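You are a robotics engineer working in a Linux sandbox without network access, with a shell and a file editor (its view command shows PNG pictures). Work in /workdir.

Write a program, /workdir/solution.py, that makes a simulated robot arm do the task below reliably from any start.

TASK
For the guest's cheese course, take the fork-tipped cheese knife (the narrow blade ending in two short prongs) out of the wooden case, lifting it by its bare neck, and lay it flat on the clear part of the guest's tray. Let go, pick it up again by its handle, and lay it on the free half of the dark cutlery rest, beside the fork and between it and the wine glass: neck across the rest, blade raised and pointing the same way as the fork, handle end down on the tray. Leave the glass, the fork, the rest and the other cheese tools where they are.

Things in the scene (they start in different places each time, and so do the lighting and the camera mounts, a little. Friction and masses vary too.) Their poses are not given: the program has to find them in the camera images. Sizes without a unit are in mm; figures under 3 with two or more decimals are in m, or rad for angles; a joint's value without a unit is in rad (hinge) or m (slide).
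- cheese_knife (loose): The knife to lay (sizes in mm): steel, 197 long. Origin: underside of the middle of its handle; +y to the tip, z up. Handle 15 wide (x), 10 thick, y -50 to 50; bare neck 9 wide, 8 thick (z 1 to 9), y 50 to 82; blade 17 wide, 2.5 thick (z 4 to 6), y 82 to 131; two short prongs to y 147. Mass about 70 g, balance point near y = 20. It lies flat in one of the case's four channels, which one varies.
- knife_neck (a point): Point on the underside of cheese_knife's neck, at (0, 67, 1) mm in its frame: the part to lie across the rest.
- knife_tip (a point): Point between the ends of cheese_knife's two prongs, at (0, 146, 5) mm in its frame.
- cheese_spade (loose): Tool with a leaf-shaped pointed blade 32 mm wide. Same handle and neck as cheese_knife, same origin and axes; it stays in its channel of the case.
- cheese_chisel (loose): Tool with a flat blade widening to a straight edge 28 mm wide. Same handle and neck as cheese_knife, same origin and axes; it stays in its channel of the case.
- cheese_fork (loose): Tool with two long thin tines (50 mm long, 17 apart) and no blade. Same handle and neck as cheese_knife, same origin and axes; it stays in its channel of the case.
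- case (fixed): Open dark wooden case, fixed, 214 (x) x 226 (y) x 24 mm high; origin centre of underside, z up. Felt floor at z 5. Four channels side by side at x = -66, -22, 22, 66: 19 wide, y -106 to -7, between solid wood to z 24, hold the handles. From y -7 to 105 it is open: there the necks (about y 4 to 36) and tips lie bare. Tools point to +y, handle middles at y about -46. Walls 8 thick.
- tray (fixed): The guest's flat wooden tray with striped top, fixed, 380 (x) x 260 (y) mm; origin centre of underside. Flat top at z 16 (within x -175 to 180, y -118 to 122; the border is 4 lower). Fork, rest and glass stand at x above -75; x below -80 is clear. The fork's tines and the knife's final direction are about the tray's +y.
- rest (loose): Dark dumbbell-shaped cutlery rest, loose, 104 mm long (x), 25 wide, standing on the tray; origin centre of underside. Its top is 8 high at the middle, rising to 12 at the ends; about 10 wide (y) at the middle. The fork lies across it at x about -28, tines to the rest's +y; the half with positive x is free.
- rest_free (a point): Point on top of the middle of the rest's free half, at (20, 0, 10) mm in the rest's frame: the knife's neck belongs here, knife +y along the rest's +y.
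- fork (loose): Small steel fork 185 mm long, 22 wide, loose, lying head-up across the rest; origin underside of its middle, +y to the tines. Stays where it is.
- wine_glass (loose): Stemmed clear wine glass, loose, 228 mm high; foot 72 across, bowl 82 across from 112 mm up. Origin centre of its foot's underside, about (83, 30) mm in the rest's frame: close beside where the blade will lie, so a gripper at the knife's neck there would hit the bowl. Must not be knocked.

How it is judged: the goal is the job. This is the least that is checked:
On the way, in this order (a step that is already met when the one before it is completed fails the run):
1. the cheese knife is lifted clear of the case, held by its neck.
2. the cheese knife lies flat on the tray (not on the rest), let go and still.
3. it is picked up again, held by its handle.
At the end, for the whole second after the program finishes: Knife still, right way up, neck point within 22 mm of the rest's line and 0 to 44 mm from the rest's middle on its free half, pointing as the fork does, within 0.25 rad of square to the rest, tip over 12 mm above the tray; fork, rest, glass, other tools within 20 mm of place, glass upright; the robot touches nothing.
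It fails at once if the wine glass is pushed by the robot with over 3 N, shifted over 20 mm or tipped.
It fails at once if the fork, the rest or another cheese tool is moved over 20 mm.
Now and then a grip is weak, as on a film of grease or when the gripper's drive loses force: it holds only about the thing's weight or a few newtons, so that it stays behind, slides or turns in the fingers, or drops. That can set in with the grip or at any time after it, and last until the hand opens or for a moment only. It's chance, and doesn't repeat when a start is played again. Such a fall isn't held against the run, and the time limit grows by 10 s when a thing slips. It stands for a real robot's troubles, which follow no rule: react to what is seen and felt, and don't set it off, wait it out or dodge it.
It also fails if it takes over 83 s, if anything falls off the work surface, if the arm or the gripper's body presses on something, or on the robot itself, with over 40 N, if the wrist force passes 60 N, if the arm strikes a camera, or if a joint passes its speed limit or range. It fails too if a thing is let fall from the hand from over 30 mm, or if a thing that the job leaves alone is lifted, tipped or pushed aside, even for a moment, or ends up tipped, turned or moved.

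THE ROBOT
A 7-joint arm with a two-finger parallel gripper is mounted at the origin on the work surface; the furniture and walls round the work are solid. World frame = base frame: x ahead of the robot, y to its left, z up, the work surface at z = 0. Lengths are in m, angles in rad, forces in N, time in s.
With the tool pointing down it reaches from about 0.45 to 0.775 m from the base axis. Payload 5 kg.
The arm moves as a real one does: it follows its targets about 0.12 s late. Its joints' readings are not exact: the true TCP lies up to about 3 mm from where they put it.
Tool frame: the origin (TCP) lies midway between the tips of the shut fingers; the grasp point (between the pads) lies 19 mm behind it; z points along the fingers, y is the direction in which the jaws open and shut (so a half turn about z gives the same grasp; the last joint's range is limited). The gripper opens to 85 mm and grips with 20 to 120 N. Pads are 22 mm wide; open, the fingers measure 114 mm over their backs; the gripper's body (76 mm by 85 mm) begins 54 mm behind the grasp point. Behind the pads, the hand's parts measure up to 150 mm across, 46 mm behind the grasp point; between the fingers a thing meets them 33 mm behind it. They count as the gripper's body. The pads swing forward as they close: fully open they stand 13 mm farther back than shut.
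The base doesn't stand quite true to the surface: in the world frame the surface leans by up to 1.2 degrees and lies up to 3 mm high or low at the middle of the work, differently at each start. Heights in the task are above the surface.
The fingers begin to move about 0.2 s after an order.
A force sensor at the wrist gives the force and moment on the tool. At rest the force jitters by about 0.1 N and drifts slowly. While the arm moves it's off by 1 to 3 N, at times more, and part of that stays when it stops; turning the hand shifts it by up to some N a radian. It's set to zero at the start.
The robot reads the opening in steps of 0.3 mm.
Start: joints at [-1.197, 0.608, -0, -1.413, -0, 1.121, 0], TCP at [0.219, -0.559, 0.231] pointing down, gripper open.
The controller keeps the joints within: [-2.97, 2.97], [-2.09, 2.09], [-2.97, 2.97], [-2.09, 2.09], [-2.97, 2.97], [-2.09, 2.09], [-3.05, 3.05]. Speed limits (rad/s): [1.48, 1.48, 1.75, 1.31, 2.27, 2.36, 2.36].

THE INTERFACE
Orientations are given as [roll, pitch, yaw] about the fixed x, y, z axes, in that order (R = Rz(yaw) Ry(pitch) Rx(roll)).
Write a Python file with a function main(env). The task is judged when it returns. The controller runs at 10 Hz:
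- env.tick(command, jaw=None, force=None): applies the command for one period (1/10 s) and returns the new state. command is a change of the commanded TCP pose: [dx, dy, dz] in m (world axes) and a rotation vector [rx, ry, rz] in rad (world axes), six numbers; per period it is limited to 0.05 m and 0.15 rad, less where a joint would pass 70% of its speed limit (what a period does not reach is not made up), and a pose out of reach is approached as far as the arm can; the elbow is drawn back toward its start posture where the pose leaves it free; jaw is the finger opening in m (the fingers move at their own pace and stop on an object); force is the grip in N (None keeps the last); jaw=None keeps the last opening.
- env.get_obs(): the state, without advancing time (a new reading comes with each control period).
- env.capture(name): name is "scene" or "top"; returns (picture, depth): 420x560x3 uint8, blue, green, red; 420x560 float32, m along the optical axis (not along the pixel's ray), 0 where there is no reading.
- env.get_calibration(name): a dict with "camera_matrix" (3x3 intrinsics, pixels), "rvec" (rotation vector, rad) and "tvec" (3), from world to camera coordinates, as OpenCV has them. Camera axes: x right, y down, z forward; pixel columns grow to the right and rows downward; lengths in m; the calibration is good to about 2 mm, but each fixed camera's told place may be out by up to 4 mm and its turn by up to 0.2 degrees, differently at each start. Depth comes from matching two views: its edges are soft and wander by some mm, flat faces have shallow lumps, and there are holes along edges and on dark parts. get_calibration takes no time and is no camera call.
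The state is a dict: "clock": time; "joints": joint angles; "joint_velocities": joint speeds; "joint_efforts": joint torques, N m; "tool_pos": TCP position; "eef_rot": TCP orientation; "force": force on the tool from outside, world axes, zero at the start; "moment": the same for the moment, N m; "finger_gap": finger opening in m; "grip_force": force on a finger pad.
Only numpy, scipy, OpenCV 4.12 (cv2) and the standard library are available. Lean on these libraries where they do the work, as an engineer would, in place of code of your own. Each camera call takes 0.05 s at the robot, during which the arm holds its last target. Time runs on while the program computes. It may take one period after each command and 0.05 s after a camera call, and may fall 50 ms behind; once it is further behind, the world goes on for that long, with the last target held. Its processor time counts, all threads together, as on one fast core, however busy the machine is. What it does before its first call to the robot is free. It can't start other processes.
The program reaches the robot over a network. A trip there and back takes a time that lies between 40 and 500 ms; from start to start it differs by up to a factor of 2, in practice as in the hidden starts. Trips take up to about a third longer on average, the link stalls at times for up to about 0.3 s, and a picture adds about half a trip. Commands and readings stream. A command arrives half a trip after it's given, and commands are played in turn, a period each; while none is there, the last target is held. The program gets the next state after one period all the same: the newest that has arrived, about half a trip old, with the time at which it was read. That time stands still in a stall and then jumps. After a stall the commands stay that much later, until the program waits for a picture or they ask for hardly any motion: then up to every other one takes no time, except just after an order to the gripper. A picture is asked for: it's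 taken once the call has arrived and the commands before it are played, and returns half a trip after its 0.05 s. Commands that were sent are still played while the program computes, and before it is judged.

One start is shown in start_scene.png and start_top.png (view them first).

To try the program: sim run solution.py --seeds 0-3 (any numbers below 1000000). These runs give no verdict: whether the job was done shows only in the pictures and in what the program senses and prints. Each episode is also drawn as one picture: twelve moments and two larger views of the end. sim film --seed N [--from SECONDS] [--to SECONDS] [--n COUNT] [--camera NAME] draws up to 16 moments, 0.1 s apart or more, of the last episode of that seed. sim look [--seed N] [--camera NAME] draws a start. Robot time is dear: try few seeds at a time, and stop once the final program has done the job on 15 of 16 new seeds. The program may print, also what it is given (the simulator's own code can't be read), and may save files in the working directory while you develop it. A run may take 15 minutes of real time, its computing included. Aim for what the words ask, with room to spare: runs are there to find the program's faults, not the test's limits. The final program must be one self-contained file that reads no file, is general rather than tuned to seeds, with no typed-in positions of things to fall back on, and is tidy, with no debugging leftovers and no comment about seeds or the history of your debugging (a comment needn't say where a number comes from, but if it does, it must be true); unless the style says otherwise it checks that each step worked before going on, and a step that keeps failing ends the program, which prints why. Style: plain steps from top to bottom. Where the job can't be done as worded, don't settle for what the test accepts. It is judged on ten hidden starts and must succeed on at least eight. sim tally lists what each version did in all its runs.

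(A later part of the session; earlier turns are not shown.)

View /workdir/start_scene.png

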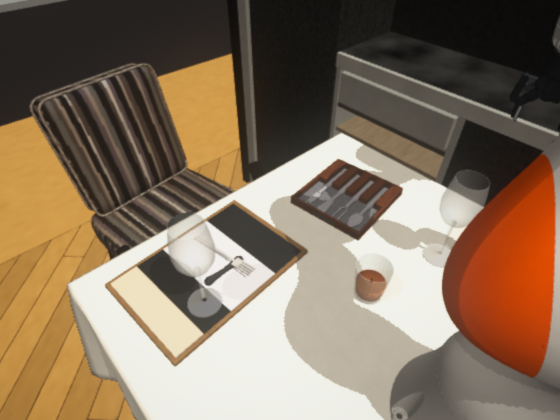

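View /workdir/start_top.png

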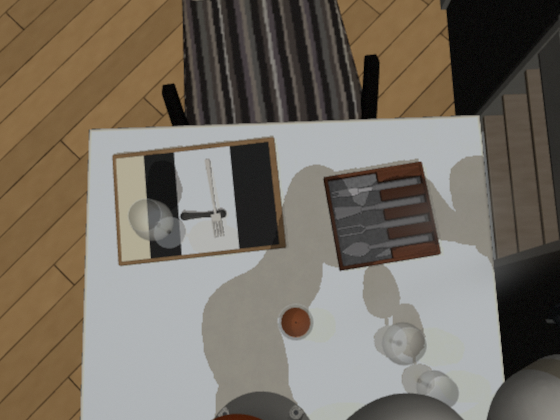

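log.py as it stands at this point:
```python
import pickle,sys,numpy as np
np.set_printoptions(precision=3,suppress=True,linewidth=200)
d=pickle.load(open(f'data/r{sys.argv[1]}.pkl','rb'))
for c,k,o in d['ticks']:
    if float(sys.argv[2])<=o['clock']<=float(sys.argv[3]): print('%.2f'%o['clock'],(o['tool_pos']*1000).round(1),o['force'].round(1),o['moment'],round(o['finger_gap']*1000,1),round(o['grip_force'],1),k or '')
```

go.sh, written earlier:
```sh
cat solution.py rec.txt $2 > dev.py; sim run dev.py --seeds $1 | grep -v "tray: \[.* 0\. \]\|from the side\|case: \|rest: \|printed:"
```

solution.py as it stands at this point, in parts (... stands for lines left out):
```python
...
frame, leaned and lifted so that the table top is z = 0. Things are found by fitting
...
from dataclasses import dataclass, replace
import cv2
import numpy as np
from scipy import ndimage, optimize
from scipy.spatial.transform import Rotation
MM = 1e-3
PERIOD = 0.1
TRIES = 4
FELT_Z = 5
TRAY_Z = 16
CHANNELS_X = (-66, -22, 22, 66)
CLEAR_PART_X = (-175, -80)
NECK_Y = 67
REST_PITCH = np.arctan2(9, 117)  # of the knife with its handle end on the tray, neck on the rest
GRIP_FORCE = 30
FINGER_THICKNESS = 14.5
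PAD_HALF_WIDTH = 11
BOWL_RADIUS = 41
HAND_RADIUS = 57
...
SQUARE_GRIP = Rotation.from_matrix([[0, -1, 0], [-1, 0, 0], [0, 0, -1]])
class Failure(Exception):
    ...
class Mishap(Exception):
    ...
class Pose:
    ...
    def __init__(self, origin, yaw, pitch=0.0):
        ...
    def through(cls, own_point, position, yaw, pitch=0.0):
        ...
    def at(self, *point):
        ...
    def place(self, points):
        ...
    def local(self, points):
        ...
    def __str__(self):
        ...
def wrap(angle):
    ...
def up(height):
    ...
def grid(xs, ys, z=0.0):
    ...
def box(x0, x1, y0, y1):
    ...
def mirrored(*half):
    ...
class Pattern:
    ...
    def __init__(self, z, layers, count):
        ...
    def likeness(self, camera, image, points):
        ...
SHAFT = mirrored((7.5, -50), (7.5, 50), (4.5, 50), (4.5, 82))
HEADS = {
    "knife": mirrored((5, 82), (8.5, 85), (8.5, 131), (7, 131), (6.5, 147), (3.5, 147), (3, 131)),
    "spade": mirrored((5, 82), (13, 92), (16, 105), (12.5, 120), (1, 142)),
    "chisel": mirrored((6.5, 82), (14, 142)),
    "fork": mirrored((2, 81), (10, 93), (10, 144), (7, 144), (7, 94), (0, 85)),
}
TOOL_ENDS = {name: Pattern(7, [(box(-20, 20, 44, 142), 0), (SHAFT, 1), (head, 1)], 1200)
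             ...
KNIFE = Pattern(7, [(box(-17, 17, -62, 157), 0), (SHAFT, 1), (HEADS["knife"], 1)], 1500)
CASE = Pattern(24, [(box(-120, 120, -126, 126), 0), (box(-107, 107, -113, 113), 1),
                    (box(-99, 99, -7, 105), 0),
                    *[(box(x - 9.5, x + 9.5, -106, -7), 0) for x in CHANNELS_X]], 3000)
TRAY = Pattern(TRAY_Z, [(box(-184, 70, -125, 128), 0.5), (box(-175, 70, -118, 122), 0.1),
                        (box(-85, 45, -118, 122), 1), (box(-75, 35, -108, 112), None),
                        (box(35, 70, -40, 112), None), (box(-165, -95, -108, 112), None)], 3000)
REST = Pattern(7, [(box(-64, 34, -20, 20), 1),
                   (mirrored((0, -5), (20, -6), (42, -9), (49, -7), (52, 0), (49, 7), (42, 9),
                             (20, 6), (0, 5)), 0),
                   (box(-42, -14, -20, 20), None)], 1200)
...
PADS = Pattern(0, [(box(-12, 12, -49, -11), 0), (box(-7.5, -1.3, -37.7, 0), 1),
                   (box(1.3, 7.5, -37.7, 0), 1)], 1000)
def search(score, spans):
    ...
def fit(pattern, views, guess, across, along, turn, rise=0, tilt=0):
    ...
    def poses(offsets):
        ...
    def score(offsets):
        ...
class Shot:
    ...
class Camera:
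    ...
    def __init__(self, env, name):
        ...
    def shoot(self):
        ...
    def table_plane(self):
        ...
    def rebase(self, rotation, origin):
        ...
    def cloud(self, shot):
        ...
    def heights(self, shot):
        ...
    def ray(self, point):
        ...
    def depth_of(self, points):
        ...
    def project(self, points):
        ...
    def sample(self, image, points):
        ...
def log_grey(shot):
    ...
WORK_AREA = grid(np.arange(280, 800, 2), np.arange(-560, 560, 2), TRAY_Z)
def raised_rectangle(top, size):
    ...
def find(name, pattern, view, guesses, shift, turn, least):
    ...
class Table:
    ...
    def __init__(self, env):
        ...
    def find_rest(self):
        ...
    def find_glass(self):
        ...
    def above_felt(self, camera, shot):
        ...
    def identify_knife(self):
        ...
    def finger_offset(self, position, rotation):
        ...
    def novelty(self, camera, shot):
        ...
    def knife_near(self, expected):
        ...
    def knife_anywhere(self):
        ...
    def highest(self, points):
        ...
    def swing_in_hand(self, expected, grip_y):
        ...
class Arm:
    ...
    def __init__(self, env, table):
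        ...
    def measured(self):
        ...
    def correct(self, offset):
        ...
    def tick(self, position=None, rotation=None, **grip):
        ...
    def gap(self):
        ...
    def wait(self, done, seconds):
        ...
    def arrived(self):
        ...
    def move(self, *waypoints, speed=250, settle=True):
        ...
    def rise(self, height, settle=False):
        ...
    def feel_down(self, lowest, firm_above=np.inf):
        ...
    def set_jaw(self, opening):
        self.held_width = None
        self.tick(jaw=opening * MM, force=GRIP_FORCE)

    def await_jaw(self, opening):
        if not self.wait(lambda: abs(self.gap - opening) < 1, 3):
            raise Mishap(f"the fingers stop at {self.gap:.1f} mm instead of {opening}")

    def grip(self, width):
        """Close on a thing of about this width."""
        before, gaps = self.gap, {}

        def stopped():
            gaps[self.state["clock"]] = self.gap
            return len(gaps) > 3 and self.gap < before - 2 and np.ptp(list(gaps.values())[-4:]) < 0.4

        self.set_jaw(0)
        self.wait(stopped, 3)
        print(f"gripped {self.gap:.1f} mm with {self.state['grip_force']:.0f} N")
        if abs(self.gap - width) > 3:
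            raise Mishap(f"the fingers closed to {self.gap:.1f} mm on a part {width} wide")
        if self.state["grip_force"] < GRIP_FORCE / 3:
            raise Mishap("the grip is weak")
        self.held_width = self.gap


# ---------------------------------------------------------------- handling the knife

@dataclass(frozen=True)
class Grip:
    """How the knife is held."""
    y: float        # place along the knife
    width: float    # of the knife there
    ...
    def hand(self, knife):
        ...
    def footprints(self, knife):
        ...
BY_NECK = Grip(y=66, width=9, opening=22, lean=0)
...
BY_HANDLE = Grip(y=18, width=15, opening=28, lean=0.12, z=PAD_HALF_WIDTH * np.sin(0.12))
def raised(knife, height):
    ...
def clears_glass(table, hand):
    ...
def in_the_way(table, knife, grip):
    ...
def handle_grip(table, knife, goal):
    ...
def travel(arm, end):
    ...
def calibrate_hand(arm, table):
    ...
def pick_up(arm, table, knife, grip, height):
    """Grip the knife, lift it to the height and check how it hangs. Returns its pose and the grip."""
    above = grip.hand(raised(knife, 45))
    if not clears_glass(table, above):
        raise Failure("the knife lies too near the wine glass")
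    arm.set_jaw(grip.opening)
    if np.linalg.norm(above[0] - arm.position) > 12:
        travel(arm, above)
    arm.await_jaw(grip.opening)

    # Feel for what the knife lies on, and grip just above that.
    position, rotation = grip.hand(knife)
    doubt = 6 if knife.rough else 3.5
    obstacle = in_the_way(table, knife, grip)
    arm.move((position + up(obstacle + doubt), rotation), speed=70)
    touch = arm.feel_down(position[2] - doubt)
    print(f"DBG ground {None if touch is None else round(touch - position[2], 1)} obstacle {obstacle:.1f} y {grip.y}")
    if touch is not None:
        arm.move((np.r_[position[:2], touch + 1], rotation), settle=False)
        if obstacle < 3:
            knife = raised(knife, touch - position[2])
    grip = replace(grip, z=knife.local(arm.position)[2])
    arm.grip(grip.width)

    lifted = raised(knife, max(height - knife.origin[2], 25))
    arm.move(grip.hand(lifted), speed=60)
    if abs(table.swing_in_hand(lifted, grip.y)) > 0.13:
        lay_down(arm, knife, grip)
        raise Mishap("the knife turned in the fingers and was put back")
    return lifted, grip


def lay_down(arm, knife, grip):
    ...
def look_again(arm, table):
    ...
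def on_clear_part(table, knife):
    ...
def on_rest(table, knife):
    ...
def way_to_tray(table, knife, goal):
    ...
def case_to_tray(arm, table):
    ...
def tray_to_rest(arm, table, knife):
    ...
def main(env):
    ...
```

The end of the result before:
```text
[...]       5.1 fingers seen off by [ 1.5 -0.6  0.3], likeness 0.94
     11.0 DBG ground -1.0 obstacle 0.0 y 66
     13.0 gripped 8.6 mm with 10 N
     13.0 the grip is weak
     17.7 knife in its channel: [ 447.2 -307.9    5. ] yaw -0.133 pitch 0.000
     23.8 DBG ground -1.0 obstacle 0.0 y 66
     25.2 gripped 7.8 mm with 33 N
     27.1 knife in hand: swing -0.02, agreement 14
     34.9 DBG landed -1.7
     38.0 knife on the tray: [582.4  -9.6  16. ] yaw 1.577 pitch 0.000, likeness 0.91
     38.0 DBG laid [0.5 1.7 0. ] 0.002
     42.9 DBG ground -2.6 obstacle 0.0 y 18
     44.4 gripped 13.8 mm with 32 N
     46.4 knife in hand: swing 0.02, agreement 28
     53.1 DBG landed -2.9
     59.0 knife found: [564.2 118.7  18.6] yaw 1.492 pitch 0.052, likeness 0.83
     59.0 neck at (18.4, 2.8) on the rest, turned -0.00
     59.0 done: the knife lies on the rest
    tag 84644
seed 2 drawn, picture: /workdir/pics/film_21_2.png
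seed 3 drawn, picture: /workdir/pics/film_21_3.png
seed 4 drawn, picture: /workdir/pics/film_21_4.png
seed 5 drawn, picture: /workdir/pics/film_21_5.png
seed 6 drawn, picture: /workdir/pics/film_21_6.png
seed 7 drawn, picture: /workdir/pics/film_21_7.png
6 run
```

```bash
cd /workdir; python3 log.py 63285 12.2 14.5; python3 - <<'E'
s=open('solution.py').read()
a=s.index('    def grip(self, width):');b=s.index('# ---------------------------------------------------------------- handling')
s=s[:a]+'''    def close(self):
        """Shut the fingers until they stop."""
        before, gaps = self.gap, {}

        def stopped():
            gaps[self.state["clock"]] = self.gap
            return len(gaps) > 2 and self.gap < before - 2 and np.ptp(list(gaps.values())[-3:]) < 0.4

        self.set_jaw(0)
        self.wait(stopped, 3)

    def grip(self, width, opening):
        """Take a firm hold of a part of about this width; a grip that feels weak is taken anew."""
        for _ in range(TRIES):
            self.close()
            print(f"gripped {self.gap:.1f} mm with {self.state['grip_force']:.0f} N")
            if abs(self.gap - width) > 3.5:
                raise Mishap(f"the fingers closed to {self.gap:.1f} mm on a part {width} mm wide")
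            if self.state["grip_force"] > 0.6 * GRIP_FORCE:
                self.held_width = self.gap
                return
            self.set_jaw(opening)
            self.await_jaw(opening)
        raise Failure("the grip stays weak")


'''+s[b:]
s=s.replace("arm.grip(grip.width)","arm.grip(grip.width, grip.opening)")
open('solution.py','w').write(s)
E
cat > hook1.txt <<'E'

# tag -> (stage, trigger y in m or ticks, kind)
PLAN={'59396':(1,-.24,'drop'),'67429':(1,-.10,'drop'),'54710':(1,-.28,'swing'),'61836':(2,.065,'drop'),'63125':(2,.03,'drop'),'90272':(1,-.03,'drop')}
def _hook(s,c,k):
    if s.o is None: return k
    st,y,kind=PLAN['%d'%(abs(s.d['cal']['top']['tvec'][0])*1e6)]
    g=s.o['finger_gap']*1000
    if s.hook is None and s.o['grip_force']>20 and abs(g-(7.8 if st==1 else 13.8))<1 and s.o['tool_pos'][1]>y-.03 and s.o['tool_pos'][2]>.03:
        s.hook=0; print('HOOK',kind); return dict(jaw=(g+(1.12 if kind=='swing' else 4))/1000)
    if s.hook is not None:
        s.hook+=1
        if s.hook==(8 if kind=='swing' else 3) and not k: return dict(jaw=0)
    return k
E
bash go.sh 0-3 hook1.txt;  bash go.sh 5-6 hook1.txt
```

```text
12.24 [ 519.8 -271.7    7.5] [-3.4  2.6 16.9] [ 0.457  0.833 -0.014] 21.9 8.5 
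12.32 [ 519.7 -271.7    7.8] [-1.8  1.4  5.3] [ 0.223  0.392 -0.003] 21.9 2.5 
12.44 [ 519.7 -271.6    8.1] [0.  0.4 0.2] [ 0.013 -0.01  -0.002] 21.9 0.0 
12.53 [ 519.7 -271.6    8.3] [0.2 0.3 0.2] [ 0.008 -0.018 -0.012] 21.9 0.0 {'jaw': 0.0, 'force': 30}
12.62 [ 519.7 -271.6    8.5] [0.  0.4 0.2] [ 0.022 -0.013  0.004] 21.9 0.0 
12.74 [ 519.7 -271.6    8.7] [0.  0.3 0.2] [ 0.021 -0.02   0.002] 21.9 0.0 
12.84 [ 519.7 -271.6    8.8] [0.1 0.3 0.2] [ 0.006 -0.016  0.002] 21.9 0.0 
12.94 [ 519.7 -271.6    8.8] [-0.   0.3  0.1] [ 0.014 -0.008 -0.011] 21.9 0.0 
13.04 [ 519.7 -271.6    8.8] [0.2 0.3 0.1] [ 0.018 -0.02   0.002] 13.6 0.0 
13.13 [ 519.7 -271.7    8.9] [-0.2  0.3  1.6] [ 0.009  0.011 -0.002] 7.8 33.7 
13.24 [ 519.7 -271.7    8.9] [-0.1  0.4  1.6] [0.004 0.014 0.003] 7.8 33.7 
13.33 [ 519.7 -271.7    8.9] [-0.1  0.2  0.1] [-0.01  -0.032  0.006] 8.6 13.1 
13.44 [ 519.7 -271.6    8.8] [0.3 0.2 0.3] [-0.005 -0.045  0.002] 8.6 8.7 
13.54 [ 519.7 -271.7    8.8] [0.2 0.3 0.3] [-0.021 -0.043 -0.007] 8.6 8.5 
13.63 [ 519.7 -271.6    8.8] [0.2 0.2 0.3] [-0.001 -0.028  0.001] 8.6 8.5 
13.74 [ 519.7 -271.6    8.8] [0.3 0.2 0.3] [-0.008 -0.039 -0.007] 8.6 8.5 {'jaw': 0.022, 'force': 30}
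13.84 [ 519.7 -271.6    8.8] [0.2 0.1 0.3] [-0.011 -0.043  0.003] 8.6 8.5 
13.93 [ 519.7 -271.7    8.8] [0.2 0.4 0.4] [-0.002 -0.031 -0.003] 8.6 8.5 
14.04 [ 519.7 -271.7    8.8] [0.2 0.4 0.4] [-0.001 -0.044  0.005] 8.6 8.5 
14.14 [ 519.7 -271.7    8.8] [0.3 0.3 0.3] [-0.001 -0.047 -0.002] 8.6 8.5 
14.24 [ 519.7 -271.6    8.8] [0.  0.4 0.2] [ 0.023 -0.014 -0.003] 17.0 0.0 
14.32 [ 519.7 -271.6    8.8] [0.  0.3 0.1] [ 0.02  -0.015  0.004] 21.9 0.0 
14.41 [ 519.7 -271.6    8.8] [0.2 0.5 0.1] [ 0.021 -0.023 -0.003] 21.9 0.0 
seed 0: ran (86.91 s, 3.82 s of it while the program computed)
  peaks (forces smoothed over 0.04 s; joint_speed as a share of its limit): {'wrist_N': 26.66, 'joint_speed': 0.54}
      1.8 knife in channel 2: [ 531.4 -364.4    5. ] yaw -0.243 pitch 0.000, likeness [0.57 0.84 0.95 0.77]
      5.3 fingers seen off by [ 3.1 -2.1 -1.8], likeness 0.94
     11.5 DBG ground -1.1 obstacle 0.0 y 66
     12.8 gripped 7.8 mm with 34 N
     14.7 knife in hand: swing -0.02, agreement 25
     15.6 HOOK drop
     16.4 the knife slipped out of the fingers
     21.5 knife found: [ 534.2 -220.6   29. ] yaw -0.007 pitch -0.123, likeness 0.79
     32.5 DBG ground None obstacle 0.0 y 66
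     33.4 gripped 8.1 mm with 35 N
     35.2 knife in hand: swing 0.20, agreement 18
     39.0 DBG landed -0.3
     40.5 the knife turned in the fingers and was put back
     44.7 knife found: [ 532.5 -223.3   24.6] yaw -0.011 pitch -0.009, likeness 0.79
     55.5 DBG ground None obstacle 0.0 y 66
     56.4 gripped 7.8 mm with 34 N
     58.2 knife in hand: swing 0.02, agreement 17
     62.3 DBG landed 4.3
     65.5 knife on the tray: [588.6  13.6  16. ] yaw 1.555 pitch 0.000, likeness 0.88
     65.5 DBG laid [ 1.3 -2.2  0. ] 0.011
     70.9 DBG ground -2.8 obstacle 0.0 y 18
     72.2 gripped 13.8 mm with 32 N
     74.2 knife in hand: swing -0.10, agreement 27
     78.9 DBG landed 2.4
     85.5 knife found: [570.  160.8  19.6] yaw 1.507 pitch 0.048, likeness 0.86
     85.5 neck at (19.0, 1.8) on the rest, turned 0.01
     85.5 done: the knife lies on the rest
    tag 59396
seed 1: ran (59.28 s, 2.67 s of it while the program computed)
  peaks (forces smoothed over 0.04 s; joint_speed as a share of its limit): {'wrist_N': 22.34, 'joint_speed': 0.53}
      1.7 knife in channel 0: [ 453.7 -323.8    5. ] yaw 0.226 pitch 0.000, likeness [0.92 0.82 0.73 0.51]
      5.0 fingers seen off by [-3.7  3.5  0.1], likeness 0.96
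      9.7 DBG ground 1.0 obstacle 0.0 y 66
     11.0 gripped 7.8 mm with 34 N
     12.8 knife in hand: swing -0.06, agreement 13
     14.2 HOOK drop
     15.1 the knife slipped out of the fingers
     20.0 knife found: [507.6 -87.4   9.9] yaw 0.112 pitch 0.085, likeness 0.86
     27.6 DBG ground 0.0 obstacle 0.7 y 66
     28.9 gripped 7.8 mm with 33 N
     30.7 knife in hand: swing -0.02, agreement 12
     35.8 DBG landed 1.8
     38.7 knife on the tray: [580.7  32.1  16. ] yaw 1.611 pitch 0.000, likeness 0.84
     38.7 DBG laid [-0.9 -3.   0. ] -0.003
     42.8 DBG ground -0.8 obstacle 0.0 y 18
     44.1 gripped 13.8 mm with 32 N
     45.9 knife in hand: swing 0.00, agreement 29
     51.9 DBG landed -1.5
     57.9 knife found: [568.7 169.6  19.2] yaw 1.612 pitch 0.058, likeness 0.82
     57.9 neck at (18.6, 0.8) on the rest, turned -0.01
     57.9 done: the knife lies on the rest
    tag 67429
seed 2: ran (59.38 s, 1.86 s of it while the program computed)
  peaks (forces smoothed over 0.04 s; joint_speed as a share of its limit): {'wrist_N': 20.83, 'joint_speed': 0.55}
      1.6 knife in channel 1: [ 468.1 -350.8    5. ] yaw -0.202 pitch 0.000, likeness [0.57 0.94 0.76 0.84]
      4.8 fingers seen off by [ 3.4 -1.  -3.7], likeness 0.94
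     10.1 DBG ground -0.3 obstacle 0.0 y 66
     11.3 gripped 7.8 mm with 34 N
     12.1 the knife slipped out of the fingers
     15.5 knife in its channel: [ 467.1 -350.4    5. ] yaw -0.202 pitch 0.000
     21.4 DBG ground -0.3 obstacle 0.0 y 66
     22.9 gripped 8.9 mm with 5 N
     24.3 gripped 7.8 mm with 33 N
     25.4 HOOK swing
     26.1 knife in hand: swing 0.10, agreement 25
     34.9 DBG landed -1.1
     38.3 knife on the tray: [614.4  25.3  16. ] yaw 1.662 pitch 0.000, likeness 0.92
     38.3 DBG laid [ 1.4 -0.4  0. ] 0.006
     42.7 DBG ground -2.4 obstacle 0.0 y 18
     44.1 gripped 13.8 mm with 32 N
     45.9 knife in hand: swing 0.00, agreement 23
     52.1 DBG landed -2.8
     58.0 knife found: [591.1 145.6  19.4] yaw 1.472 pitch 0.050, likeness 0.85
     58.0 neck at (19.5, 1.9) on the rest, turned -0.01
     58.0 done: the knife lies on the rest
    tag 54710
seed 3: ran (68.6 s, 2.94 s of it while the program computed)
  peaks (forces smoothed over 0.04 s; joint_speed as a share of its limit): {'wrist_N': 19.93, 'joint_speed': 0.51}
      1.8 knife in channel 2: [ 509.3 -362.2    5. ] yaw 0.042 pitch 0.000, likeness [0.71 0.48 0.91 0.81]
      5.2 fingers seen off by [ 0.6 -5.1  0.7], likeness 0.94
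     11.5 DBG ground -1.0 obstacle 0.0 y 66
     12.9 gripped 7.8 mm with 34 N
     14.9 knife in hand: swing 0.00, agreement 13
     22.4 DBG landed -0.5
     25.6 knife on the tray: [565.8  -0.7  16. ] yaw 1.602 pitch 0.000, likeness 0.91
     25.7 DBG laid [1.7 0.2 0. ] 0.013
     30.1 DBG ground -1.2 obstacle 0.0 y 18
     31.5 gripped 13.8 mm with 32 N
     33.4 knife in hand: swing 0.00, agreement 26
     34.3 HOOK drop
     35.3 the knife slipped out of the fingers
     40.6 knife found: [552.2 122.7  18.7] yaw 1.682 pitch 0.024, likeness 0.83
     40.6 neck at (3.5, -2.2) on the rest, turned 0.14
     50.8 DBG ground -3.8 obstacle 0.0 y 18
     52.2 gripped 14.1 mm with 34 N
     54.1 knife in hand: swing 0.08, agreement 20
     60.6 DBG landed -2.7
     67.2 knife found: [551.6 129.5  19.5] yaw 1.556 pitch 0.033, likeness 0.82
     67.2 neck at (18.7, -0.8) on the rest, turned 0.01
     67.2 done: the knife lies on the rest
    tag 61836
seed 0 drawn, picture: /workdir/pics/film_25_0.png
seed 1 drawn, picture: /workdir/pics/film_25_1.png
seed 2 drawn, picture: /workdir/pics/film_25_2.png
seed 3 drawn, picture: /workdir/pics/film_25_3.png
4 run
seed 5: ran (65.68 s, 2.76 s of it while the program computed)
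  peaks (forces smoothed over 0.04 s; joint_speed as a share of its limit): {'wrist_N': 16.5, 'joint_speed': 0.55}
      1.7 knife in channel 3: [ 586.9 -332.2    5. ] yaw -0.109 pitch 0.000, likeness [0.81 0.7  0.51 0.9 ]
      5.3 fingers seen off by [-2.  -1.7  0.3], likeness 0.94
     10.8 DBG ground 0.0 obstacle 0.0 y 66
     12.1 gripped 7.8 mm with 33 N
     14.0 knife in hand: swing 0.00, agreement 18
     21.1 DBG landed -0.0
     24.5 knife on the tray: [603.8  -8.   16. ] yaw 1.637 pitch 0.000, likeness 0.85
     24.5 DBG laid [-1.   2.8  0. ] -0.003
     28.7 DBG ground -1.0 obstacle 0.0 y 18
     30.0 gripped 13.8 mm with 32 N
     31.9 knife in hand: swing -0.02, agreement 28
     32.5 HOOK drop
     33.5 the knife slipped out of the fingers
     38.8 knife found: [592.3 115.7  14.6] yaw 1.767 pitch 0.070, likeness 0.74
     38.8 neck at (8.2, -10.6) on the rest, turned 0.31
     48.1 DBG ground -0.1 obstacle 2.2 y 18
     49.4 gripped 14.1 mm with 34 N
     51.2 knife in hand: swing 0.00, agreement 21
     58.1 DBG landed -2.7
     64.3 knife found: [584.2 107.2  15.5] yaw 1.453 pitch 0.080, likeness 0.84
     64.3 neck at (19.6, -0.5) on the rest, turned -0.01
     64.3 done: the knife lies on the rest
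    tag 63125
seed 6: ran (47.51 s, 2.71 s of it while the program computed)
  peaks (forces smoothed over 0.04 s; joint_speed as a share of its limit): {'wrist_N': 19.86, 'joint_speed': 0.42}
      1.6 knife in channel 1: [ 489.6 -356.3    5. ] yaw -0.060 pitch 0.000, likeness [0.51 0.9  0.81 0.74]
      4.8 fingers seen off by [ 1.1 -3.1  0.6], likeness 0.92
     10.5 DBG ground -1.4 obstacle 0.0 y 66
     11.9 gripped 7.8 mm with 33 N
     13.8 knife in hand: swing -0.04, agreement 13
     15.7 HOOK drop
     16.7 the knife slipped out of the fingers
     21.8 knife found: [553.4 -18.1  17.1] yaw 1.117 pitch -0.031, likeness 0.94
     31.4 DBG ground -3.2 obstacle 1.6 y 18
     32.6 gripped 13.8 mm with 32 N
     34.4 knife in hand: swing 0.06, agreement 26
     40.0 DBG landed -1.1
     46.1 knife found: [540.4 125.   15.8] yaw 1.489 pitch 0.070, likeness 0.75
     46.1 neck at (18.6, 2.4) on the rest, turned 0.00
     46.1 done: the knife lies on the rest
    tag 90272
seed 5 drawn, picture: /workdir/pics/film_27_5.png
seed 6 drawn, picture: /workdir/pics/film_27_6.png
2 run
```

```bash
cd /workdir; cat > ends.py <<'E'
import pickle,sys,numpy as np,cv2
rows=[]
for t in sys.argv[1:]:
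    d=pickle.load(open(f'data/r{t}.pkl','rb'))
    tops=[c[1][0] for c in d['caps'] if c[0]=='top']
    ims=[tops[2] if len(tops)>3 else tops[0],tops[-1]]
    r=[im[120:290,80:460] for im in ims]+[cv2.convertScaleAbs(cv2.absdiff(tops[0],tops[-1])[120:290,80:460],alpha=3)]
    r=cv2.resize(np.hstack(r),None,fx=1.65,fy=1.65,interpolation=cv2.INTER_CUBIC);cv2.putText(r,t,(5,20),0,.6,(0,0,255));rows.append(r)
cv2.imwrite('a.png',np.vstack(rows))
E
python3 ends.py 59396 67429 61836 63125 90272; python3 log.py 54710 10.5 12.6; echo; python3 log.py 59396 32 40.5 | awk 'NR%2'; echo; python3 log.py 59396 71 80| awk 'NR%2'; sim film --seed 0 --from 30 --to 42 --n 9
```

View /workdir/a.png

```text
10.56 [ 477.8 -285.2    0.8] [-0.  -0.2 -0. ] [-0.006  0.012  0.003] 21.9 0.0 
10.66 [ 477.8 -285.2    1. ] [ 0.1 -0.1 -0.1] [-0.017  0.002 -0.002] 21.9 0.0 {'jaw': 0.0, 'force': 30}
10.75 [ 477.8 -285.2    1.1] [ 0.1 -0.1 -0.2] [-0.011  0.012  0.005] 21.9 0.0 
10.86 [ 477.8 -285.2    1.3] [-0.1 -0.2  0.1] [-0.007  0.008  0.001] 21.9 0.0 
10.97 [ 477.8 -285.2    1.4] [-0.1 -0.2  0. ] [-0.011 -0.001 -0.005] 21.9 0.0 
11.05 [ 477.8 -285.2    1.4] [ 0.1 -0.3 -0.1] [-0.011 -0.003 -0.001] 19.6 0.0 
11.15 [ 477.9 -285.2    1.4] [-0.4 -0.2  1.6] [0.001 0.052 0.021] 7.8 33.6 
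11.27 [ 477.9 -285.2    1.4] [-0.1 -0.3  1.5] [-0.012  0.047 -0.002] 7.8 33.6 
11.35 [ 477.9 -285.2    1.4] [ 0.1 -0.4  0.9] [-0.028 -0.014  0.008] 7.8 33.5 
11.46 [ 477.9 -285.2    1.4] [ 0.  -0.4 -0.1] [-0.047 -0.019  0.014] 8.9 5.5 
11.56 [ 477.8 -285.2    1.4] [ 0.1 -0.4 -0. ] [-0.051 -0.023  0.003] 8.9 5.0 
11.66 [ 477.8 -285.2    1.4] [-0.  -0.5  0. ] [-0.041 -0.027  0.016] 8.9 5.0 
11.76 [ 477.8 -285.1    1.7] [ 0.2 -0.1 -0.5] [-0.023  0.004 -0.005] 8.9 4.9 
11.87 [ 477.8 -285.2    3.1] [ 0.3 -0.3 -0.7] [-0.016 -0.012  0.006] 8.9 4.6 
11.94 [ 477.8 -285.2    5. ] [ 0.2 -0.4 -0.4] [-0.025 -0.009  0.01 ] 8.9 4.0 
12.06 [ 477.8 -285.3    9.7] [-0.1 -0.1 -0.8] [-0.015  0.008  0.005] 8.4 3.4 
12.13 [ 477.8 -285.3   13.6] [ 0.2 -0.  -0.8] [-0.029  0.003 -0.008] 0.3 0.0 
12.25 [ 477.7 -285.5   20.4] [ 0.4 -0.4 -0.4] [-0.012  0.004  0.002] 0.0 0.0 
12.36 [ 477.7 -285.6   26.7] [-0.1  0.2  0. ] [-0.011  0.013  0.001] 0.0 0.0 
12.46 [ 477.7 -285.7   31.6] [ 0.2 -0.4  0.1] [-0.017  0.005 -0.001] 0.0 0.0 
12.55 [ 477.7 -285.7   34.8] [ 0.  -0.5  0. ] [-0.02   0.006  0.   ] 0.0 0.0 

32.02 [ 531.6 -153.2   18.1] [0.3 0.  0.3] [ 0.122 -0.021 -0.006] 21.9 0.0 
32.22 [ 531.6 -153.2   17.7] [ 0.4 -0.   0.1] [ 0.114 -0.013 -0.01 ] 21.9 0.0 
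32.42 [ 531.6 -153.2   17.4] [0.4 0.  0.2] [ 0.12  -0.005  0.001] 21.9 0.0 
32.62 [ 531.6 -153.2   17.2] [ 0.3 -0.1  0. ] [ 0.117 -0.013 -0.003] 21.9 0.0 {'jaw': 0.0, 'force': 30}
32.81 [ 531.6 -153.2   17.2] [0.3 0.1 0.1] [ 0.124 -0.015 -0.001] 21.9 0.0 
33.02 [ 531.6 -153.2   17.2] [ 0.1 -0.   0.1] [ 0.117 -0.008  0.003] 21.9 0.0 
33.23 [ 531.6 -153.2   17.2] [0.3 0.  0.6] [0.1   0.007 0.001] 8.1 35.1 
33.42 [ 531.6 -153.2   17.2] [ 0.2 -0.   0.6] [0.108 0.008 0.004] 8.1 35.1 
33.62 [ 531.6 -153.2   17.2] [0.1 0.2 0.6] [ 0.089  0.007 -0.014] 8.1 35.1 
33.79 [ 531.6 -153.2   17.2] [ 0.2 -0.2  0.5] [ 0.094 -0.014  0.005] 8.1 35.1 
33.98 [ 531.5 -153.3   19.2] [ 0.3 -0.1 -1. ] [ 0.181 -0.012 -0.004] 8.1 34.9 
34.22 [ 531.6 -153.7   28.3] [-0.1 -0.1 -1.2] [ 0.174 -0.005  0.001] 8.1 34.9 
34.42 [ 531.6 -154.1   37.6] [-0.1 -0.3 -0.4] [ 0.172 -0.017  0.005] 8.1 34.9 
34.62 [ 531.6 -154.2   41.7] [ 0.1  0.1 -0.5] [ 0.177 -0.015 -0.004] 8.1 34.9 
35.32 [ 531.6 -154.2   42.2] [ 0.3  0.1 -0.8] [ 0.177 -0.011 -0.002] 8.1 34.9 
35.52 [ 531.6 -154.2   42.2] [ 0.2  0.1 -0.8] [ 0.18  -0.019  0.008] 8.1 34.9 
35.70 [ 531.6 -154.2   41.5] [ 0.1 -0.  -0.5] [ 0.182 -0.012  0.005] 8.1 34.9 
35.91 [ 531.6 -154.2   37.2] [ 0.3 -0.2 -0.4] [ 0.166 -0.011 -0.   ] 8.1 34.9 
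36.12 [ 531.6 -154.1   29.3] [ 0.2 -0.1 -0.6] [ 0.175 -0.019 -0.003] 8.1 34.9 
36.33 [ 531.5 -154.    23.5] [ 0.3 -0.2 -1. ] [ 0.177 -0.002  0.004] 8.1 34.9 
36.51 [ 531.5 -154.    21.5] [ 0.3 -0.  -0.8] [ 0.177 -0.023  0.009] 8.1 34.9 
36.73 [ 531.6 -154.    21.2] [ 0.1  0.  -0.7] [ 0.169 -0.011 -0.004] 8.1 34.9 
36.93 [ 531.6 -154.    21. ] [ 0.2  0.4 -0.8] [ 0.177 -0.001  0.002] 8.1 34.9 
37.12 [ 531.5 -154.    20.4] [ 0.2  0.  -0.6] [ 0.177 -0.014 -0.002] 8.1 34.9 
37.32 [ 531.6 -154.    20.2] [ 0.2 -0.1 -0.5] [ 0.173 -0.01   0.002] 8.1 34.9 
37.52 [ 531.6 -154.    19.7] [ 0.2 -0.2 -0.5] [ 0.17  -0.014 -0.004] 8.1 34.9 
37.69 [ 531.5 -154.    19.3] [ 0.2 -0.2 -0.6] [ 0.16  -0.006 -0.01 ] 8.1 34.9 
37.92 [ 531.6 -153.9   18.9] [ 0.1 -0.1 -0.4] [ 0.175 -0.006  0.004] 8.1 34.9 
38.12 [ 531.5 -153.9   18.4] [ 0.1 -0.1 -0.7] [ 0.167 -0.015 -0.   ] 8.1 34.9 
38.33 [ 531.6 -153.9   18.1] [ 0.5 -0.  -0.5] [ 0.166 -0.014  0.002] 8.1 34.9 
38.52 [ 531.5 -153.9   17.6] [ 0.4 -0.1 -0.6] [ 0.17  -0.018  0.   ] 8.1 34.9 
38.73 [ 531.6 -153.9   17.2] [0.3 0.3 0.4] [ 0.139  0.017 -0.002] 8.1 35.0 
38.89 [ 531.6 -153.9   16.9] [0.1 0.3 2. ] [ 0.083  0.049 -0.016] 8.1 35.2 
39.11 [ 531.6 -153.9   16.5] [-0.3  1.2  4.1] [ 0.035  0.102 -0.032] 8.1 35.5 {'jaw': 0.022, 'force': 30}
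39.33 [ 531.6 -153.9   16.5] [-0.5  1.   3.8] [-0.002  0.125 -0.041] 8.1 35.5 
39.50 [ 531.6 -154.    17.2] [ 0.1 -0.   0.4] [ 0.073 -0.006 -0.002] 8.1 35.0 
39.73 [ 531.6 -153.9   17.2] [0.3 0.2 0. ] [ 0.126 -0.014  0.004] 21.9 0.0 
39.92 [ 531.6 -153.9   17.2] [0.4 0.2 0.2] [ 0.12  -0.009  0.014] 21.9 0.0 
40.12 [ 531.5 -153.9   17.7] [ 0.1  0.2 -0.3] [ 0.124 -0.016 -0.004] 21.9 0.0 
40.31 [ 531.5 -154.    25. ] [ 0.2  0.6 -1.2] [ 0.13  -0.015  0.015] 21.9 0.0 

71.08 [567.6  15.8  18.5] [-4.2 -0.6 16. ] [-0.03   0.918  0.02 ] 27.9 7.8 
71.27 [567.5  15.8  19. ] [-1.3 -0.2  0.8] [-0.025 -0.001  0.   ] 27.9 0.3 
71.47 [567.5  15.8  19.3] [-0.7 -0.1  0.4] [-0.019 -0.109  0.001] 27.9 0.0 {'jaw': 0.0, 'force': 30}
71.66 [567.5  15.8  19.7] [-0.8 -0.2  0.3] [-0.02  -0.109  0.014] 27.9 0.0 
71.87 [567.5  15.8  19.8] [-0.8 -0.4  0.2] [-0.026 -0.109  0.007] 27.9 0.0 
72.07 [567.6  15.8  19.9] [-1.  -0.4  4.1] [-0.049  0.021  0.007] 13.8 31.8 
72.25 [567.6  15.8  19.9] [-0.9 -0.4  4.2] [-0.054  0.026  0.009] 13.8 31.8 
72.43 [567.6  15.8  19.9] [-0.9 -0.3  4. ] [-0.047  0.025  0.007] 13.8 31.8 
72.67 [567.6  15.8  20. ] [-0.8 -0.2 -0.7] [-0.017 -0.128  0.007] 13.8 31.3 
72.84 [567.4  15.7  22. ] [-0.8 -0.4 -0.8] [-0.014 -0.133  0.01 ] 13.8 31.3 
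73.08 [567.5  15.6  31.5] [-0.8 -0.3 -0.9] [-0.022 -0.134  0.001] 13.8 31.3 
73.27 [567.6  15.5  42.7] [-0.8 -0.3 -0.6] [-0.027 -0.123  0.006] 13.8 31.3 
73.47 [567.6  15.3  52.2] [-0.6 -0.4 -0.4] [-0.018 -0.124  0.002] 13.8 31.3 
73.67 [567.6  15.3  56.1] [-0.8 -0.1 -0.2] [-0.025 -0.134  0.012] 13.8 31.3 
74.36 [567.6  15.3  56.6] [-0.9 -0.2 -0.5] [-0.024 -0.129  0.   ] 13.6 33.9 
74.53 [567.6  15.3  56.6] [-0.8 -0.1 -0.6] [-0.03  -0.13   0.011] 13.6 33.9 
74.74 [567.4  17.1  56.6] [-0.7 -1.  -0.6] [-0.08  -0.123  0.016] 13.6 33.9 
74.95 [566.   29.4  56.9] [-1.1 -1.2 -1. ] [-0.095 -0.147  0.013] 13.6 33.9 
75.12 [563.6  51.5  57.4] [-0.9 -0.1 -0.7] [-0.045 -0.163  0.012] 13.6 33.9 
75.35 [559.9  84.9  58.2] [-1.2  0.3 -0.4] [-0.03  -0.181  0.003] 13.6 33.9 
75.56 [556.4 115.9  58.9] [-0.3  0.3 -0.6] [-0.037 -0.203 -0.   ] 13.6 33.9 
75.75 [553.4 142.8  59.6] [-1.7  0.8 -0.3] [ 0.012 -0.217 -0.001] 13.6 33.9 
75.95 [551.4 159.8  59.9] [-0.8  0.6 -0.5] [ 0.006 -0.235 -0.005] 13.6 33.9 
76.13 [551.  163.7  60. ] [-1.  -0.1 -0.4] [-0.037 -0.232  0.011] 13.6 33.9 
76.35 [550.9 163.8  60.1] [-0.7 -0.2 -0.3] [-0.031 -0.236  0.005] 13.6 33.9 
76.55 [550.9 163.9  60. ] [-0.8 -0.1 -0.4] [-0.04  -0.23   0.004] 13.6 33.9 
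76.74 [551.  163.9  58.6] [-0.8 -0.4 -0.2] [-0.035 -0.235  0.002] 13.6 33.9 
76.95 [551.  163.9  53.1] [-1.   0.3 -0.3] [-0.036 -0.228 -0.002] 13.6 33.9 
77.15 [550.9 164.   45.4] [-0.9  0.2 -0.6] [-0.039 -0.234 -0.004] 13.6 33.9 
77.35 [550.9 164.1  38.5] [-0.6 -0.  -0.2] [-0.044 -0.244  0.001] 13.6 33.9 
77.55 [550.8 164.2  34.9] [-0.8 -0.1 -0.5] [-0.044 -0.244  0.014] 13.6 33.9 
77.73 [550.9 164.2  34.3] [-0.8 -0.1 -0.4] [-0.045 -0.234  0.   ] 13.6 33.9 
77.95 [550.9 164.2  34.3] [-0.9 -0.  -0.4] [-0.04  -0.236  0.004] 13.6 33.9 
78.13 [550.9 164.2  34. ] [-1.   0.  -0.3] [-0.035 -0.238  0.005] 13.6 33.9 
78.33 [550.9 164.2  33.4] [-0.4 -0.2  0.5] [-0.033 -0.199  0.009] 13.6 34.0 
78.54 [550.9 164.2  33.2] [-0.6 -0.3  1.1] [-0.04  -0.139  0.011] 13.6 34.1 
78.75 [550.9 164.2  32.8] [-0.4 -0.1  2.1] [-0.039 -0.132  0.009] 13.6 34.2 
78.88 [551.  164.2  32.5] [-0.2 -0.2  2.6] [-0.033 -0.102  0.016] 13.6 34.3 
79.14 [551.  164.2  32.2] [-0.2 -0.2  3.4] [-0.032 -0.065  0.026] 13.6 34.4 
79.34 [551.  164.2  32. ] [ 0.  -0.4  3.7] [-0.037 -0.037  0.015] 13.6 34.4 
79.46 [550.9 164.2  32.7] [-0.7 -0.1  2.3] [-0.034 -0.038  0.021] 13.6 34.2 
79.72 [550.9 164.2  32.9] [-0.7 -0.2  0.4] [-0.026 -0.205  0.004] 27.9 0.0 
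79.96 [550.9 164.2  32.9] [-0.7 -0.1  0.3] [-0.036 -0.21   0.008] 27.9 0.0 
picture: /workdir/pics/part_1_0.png
```

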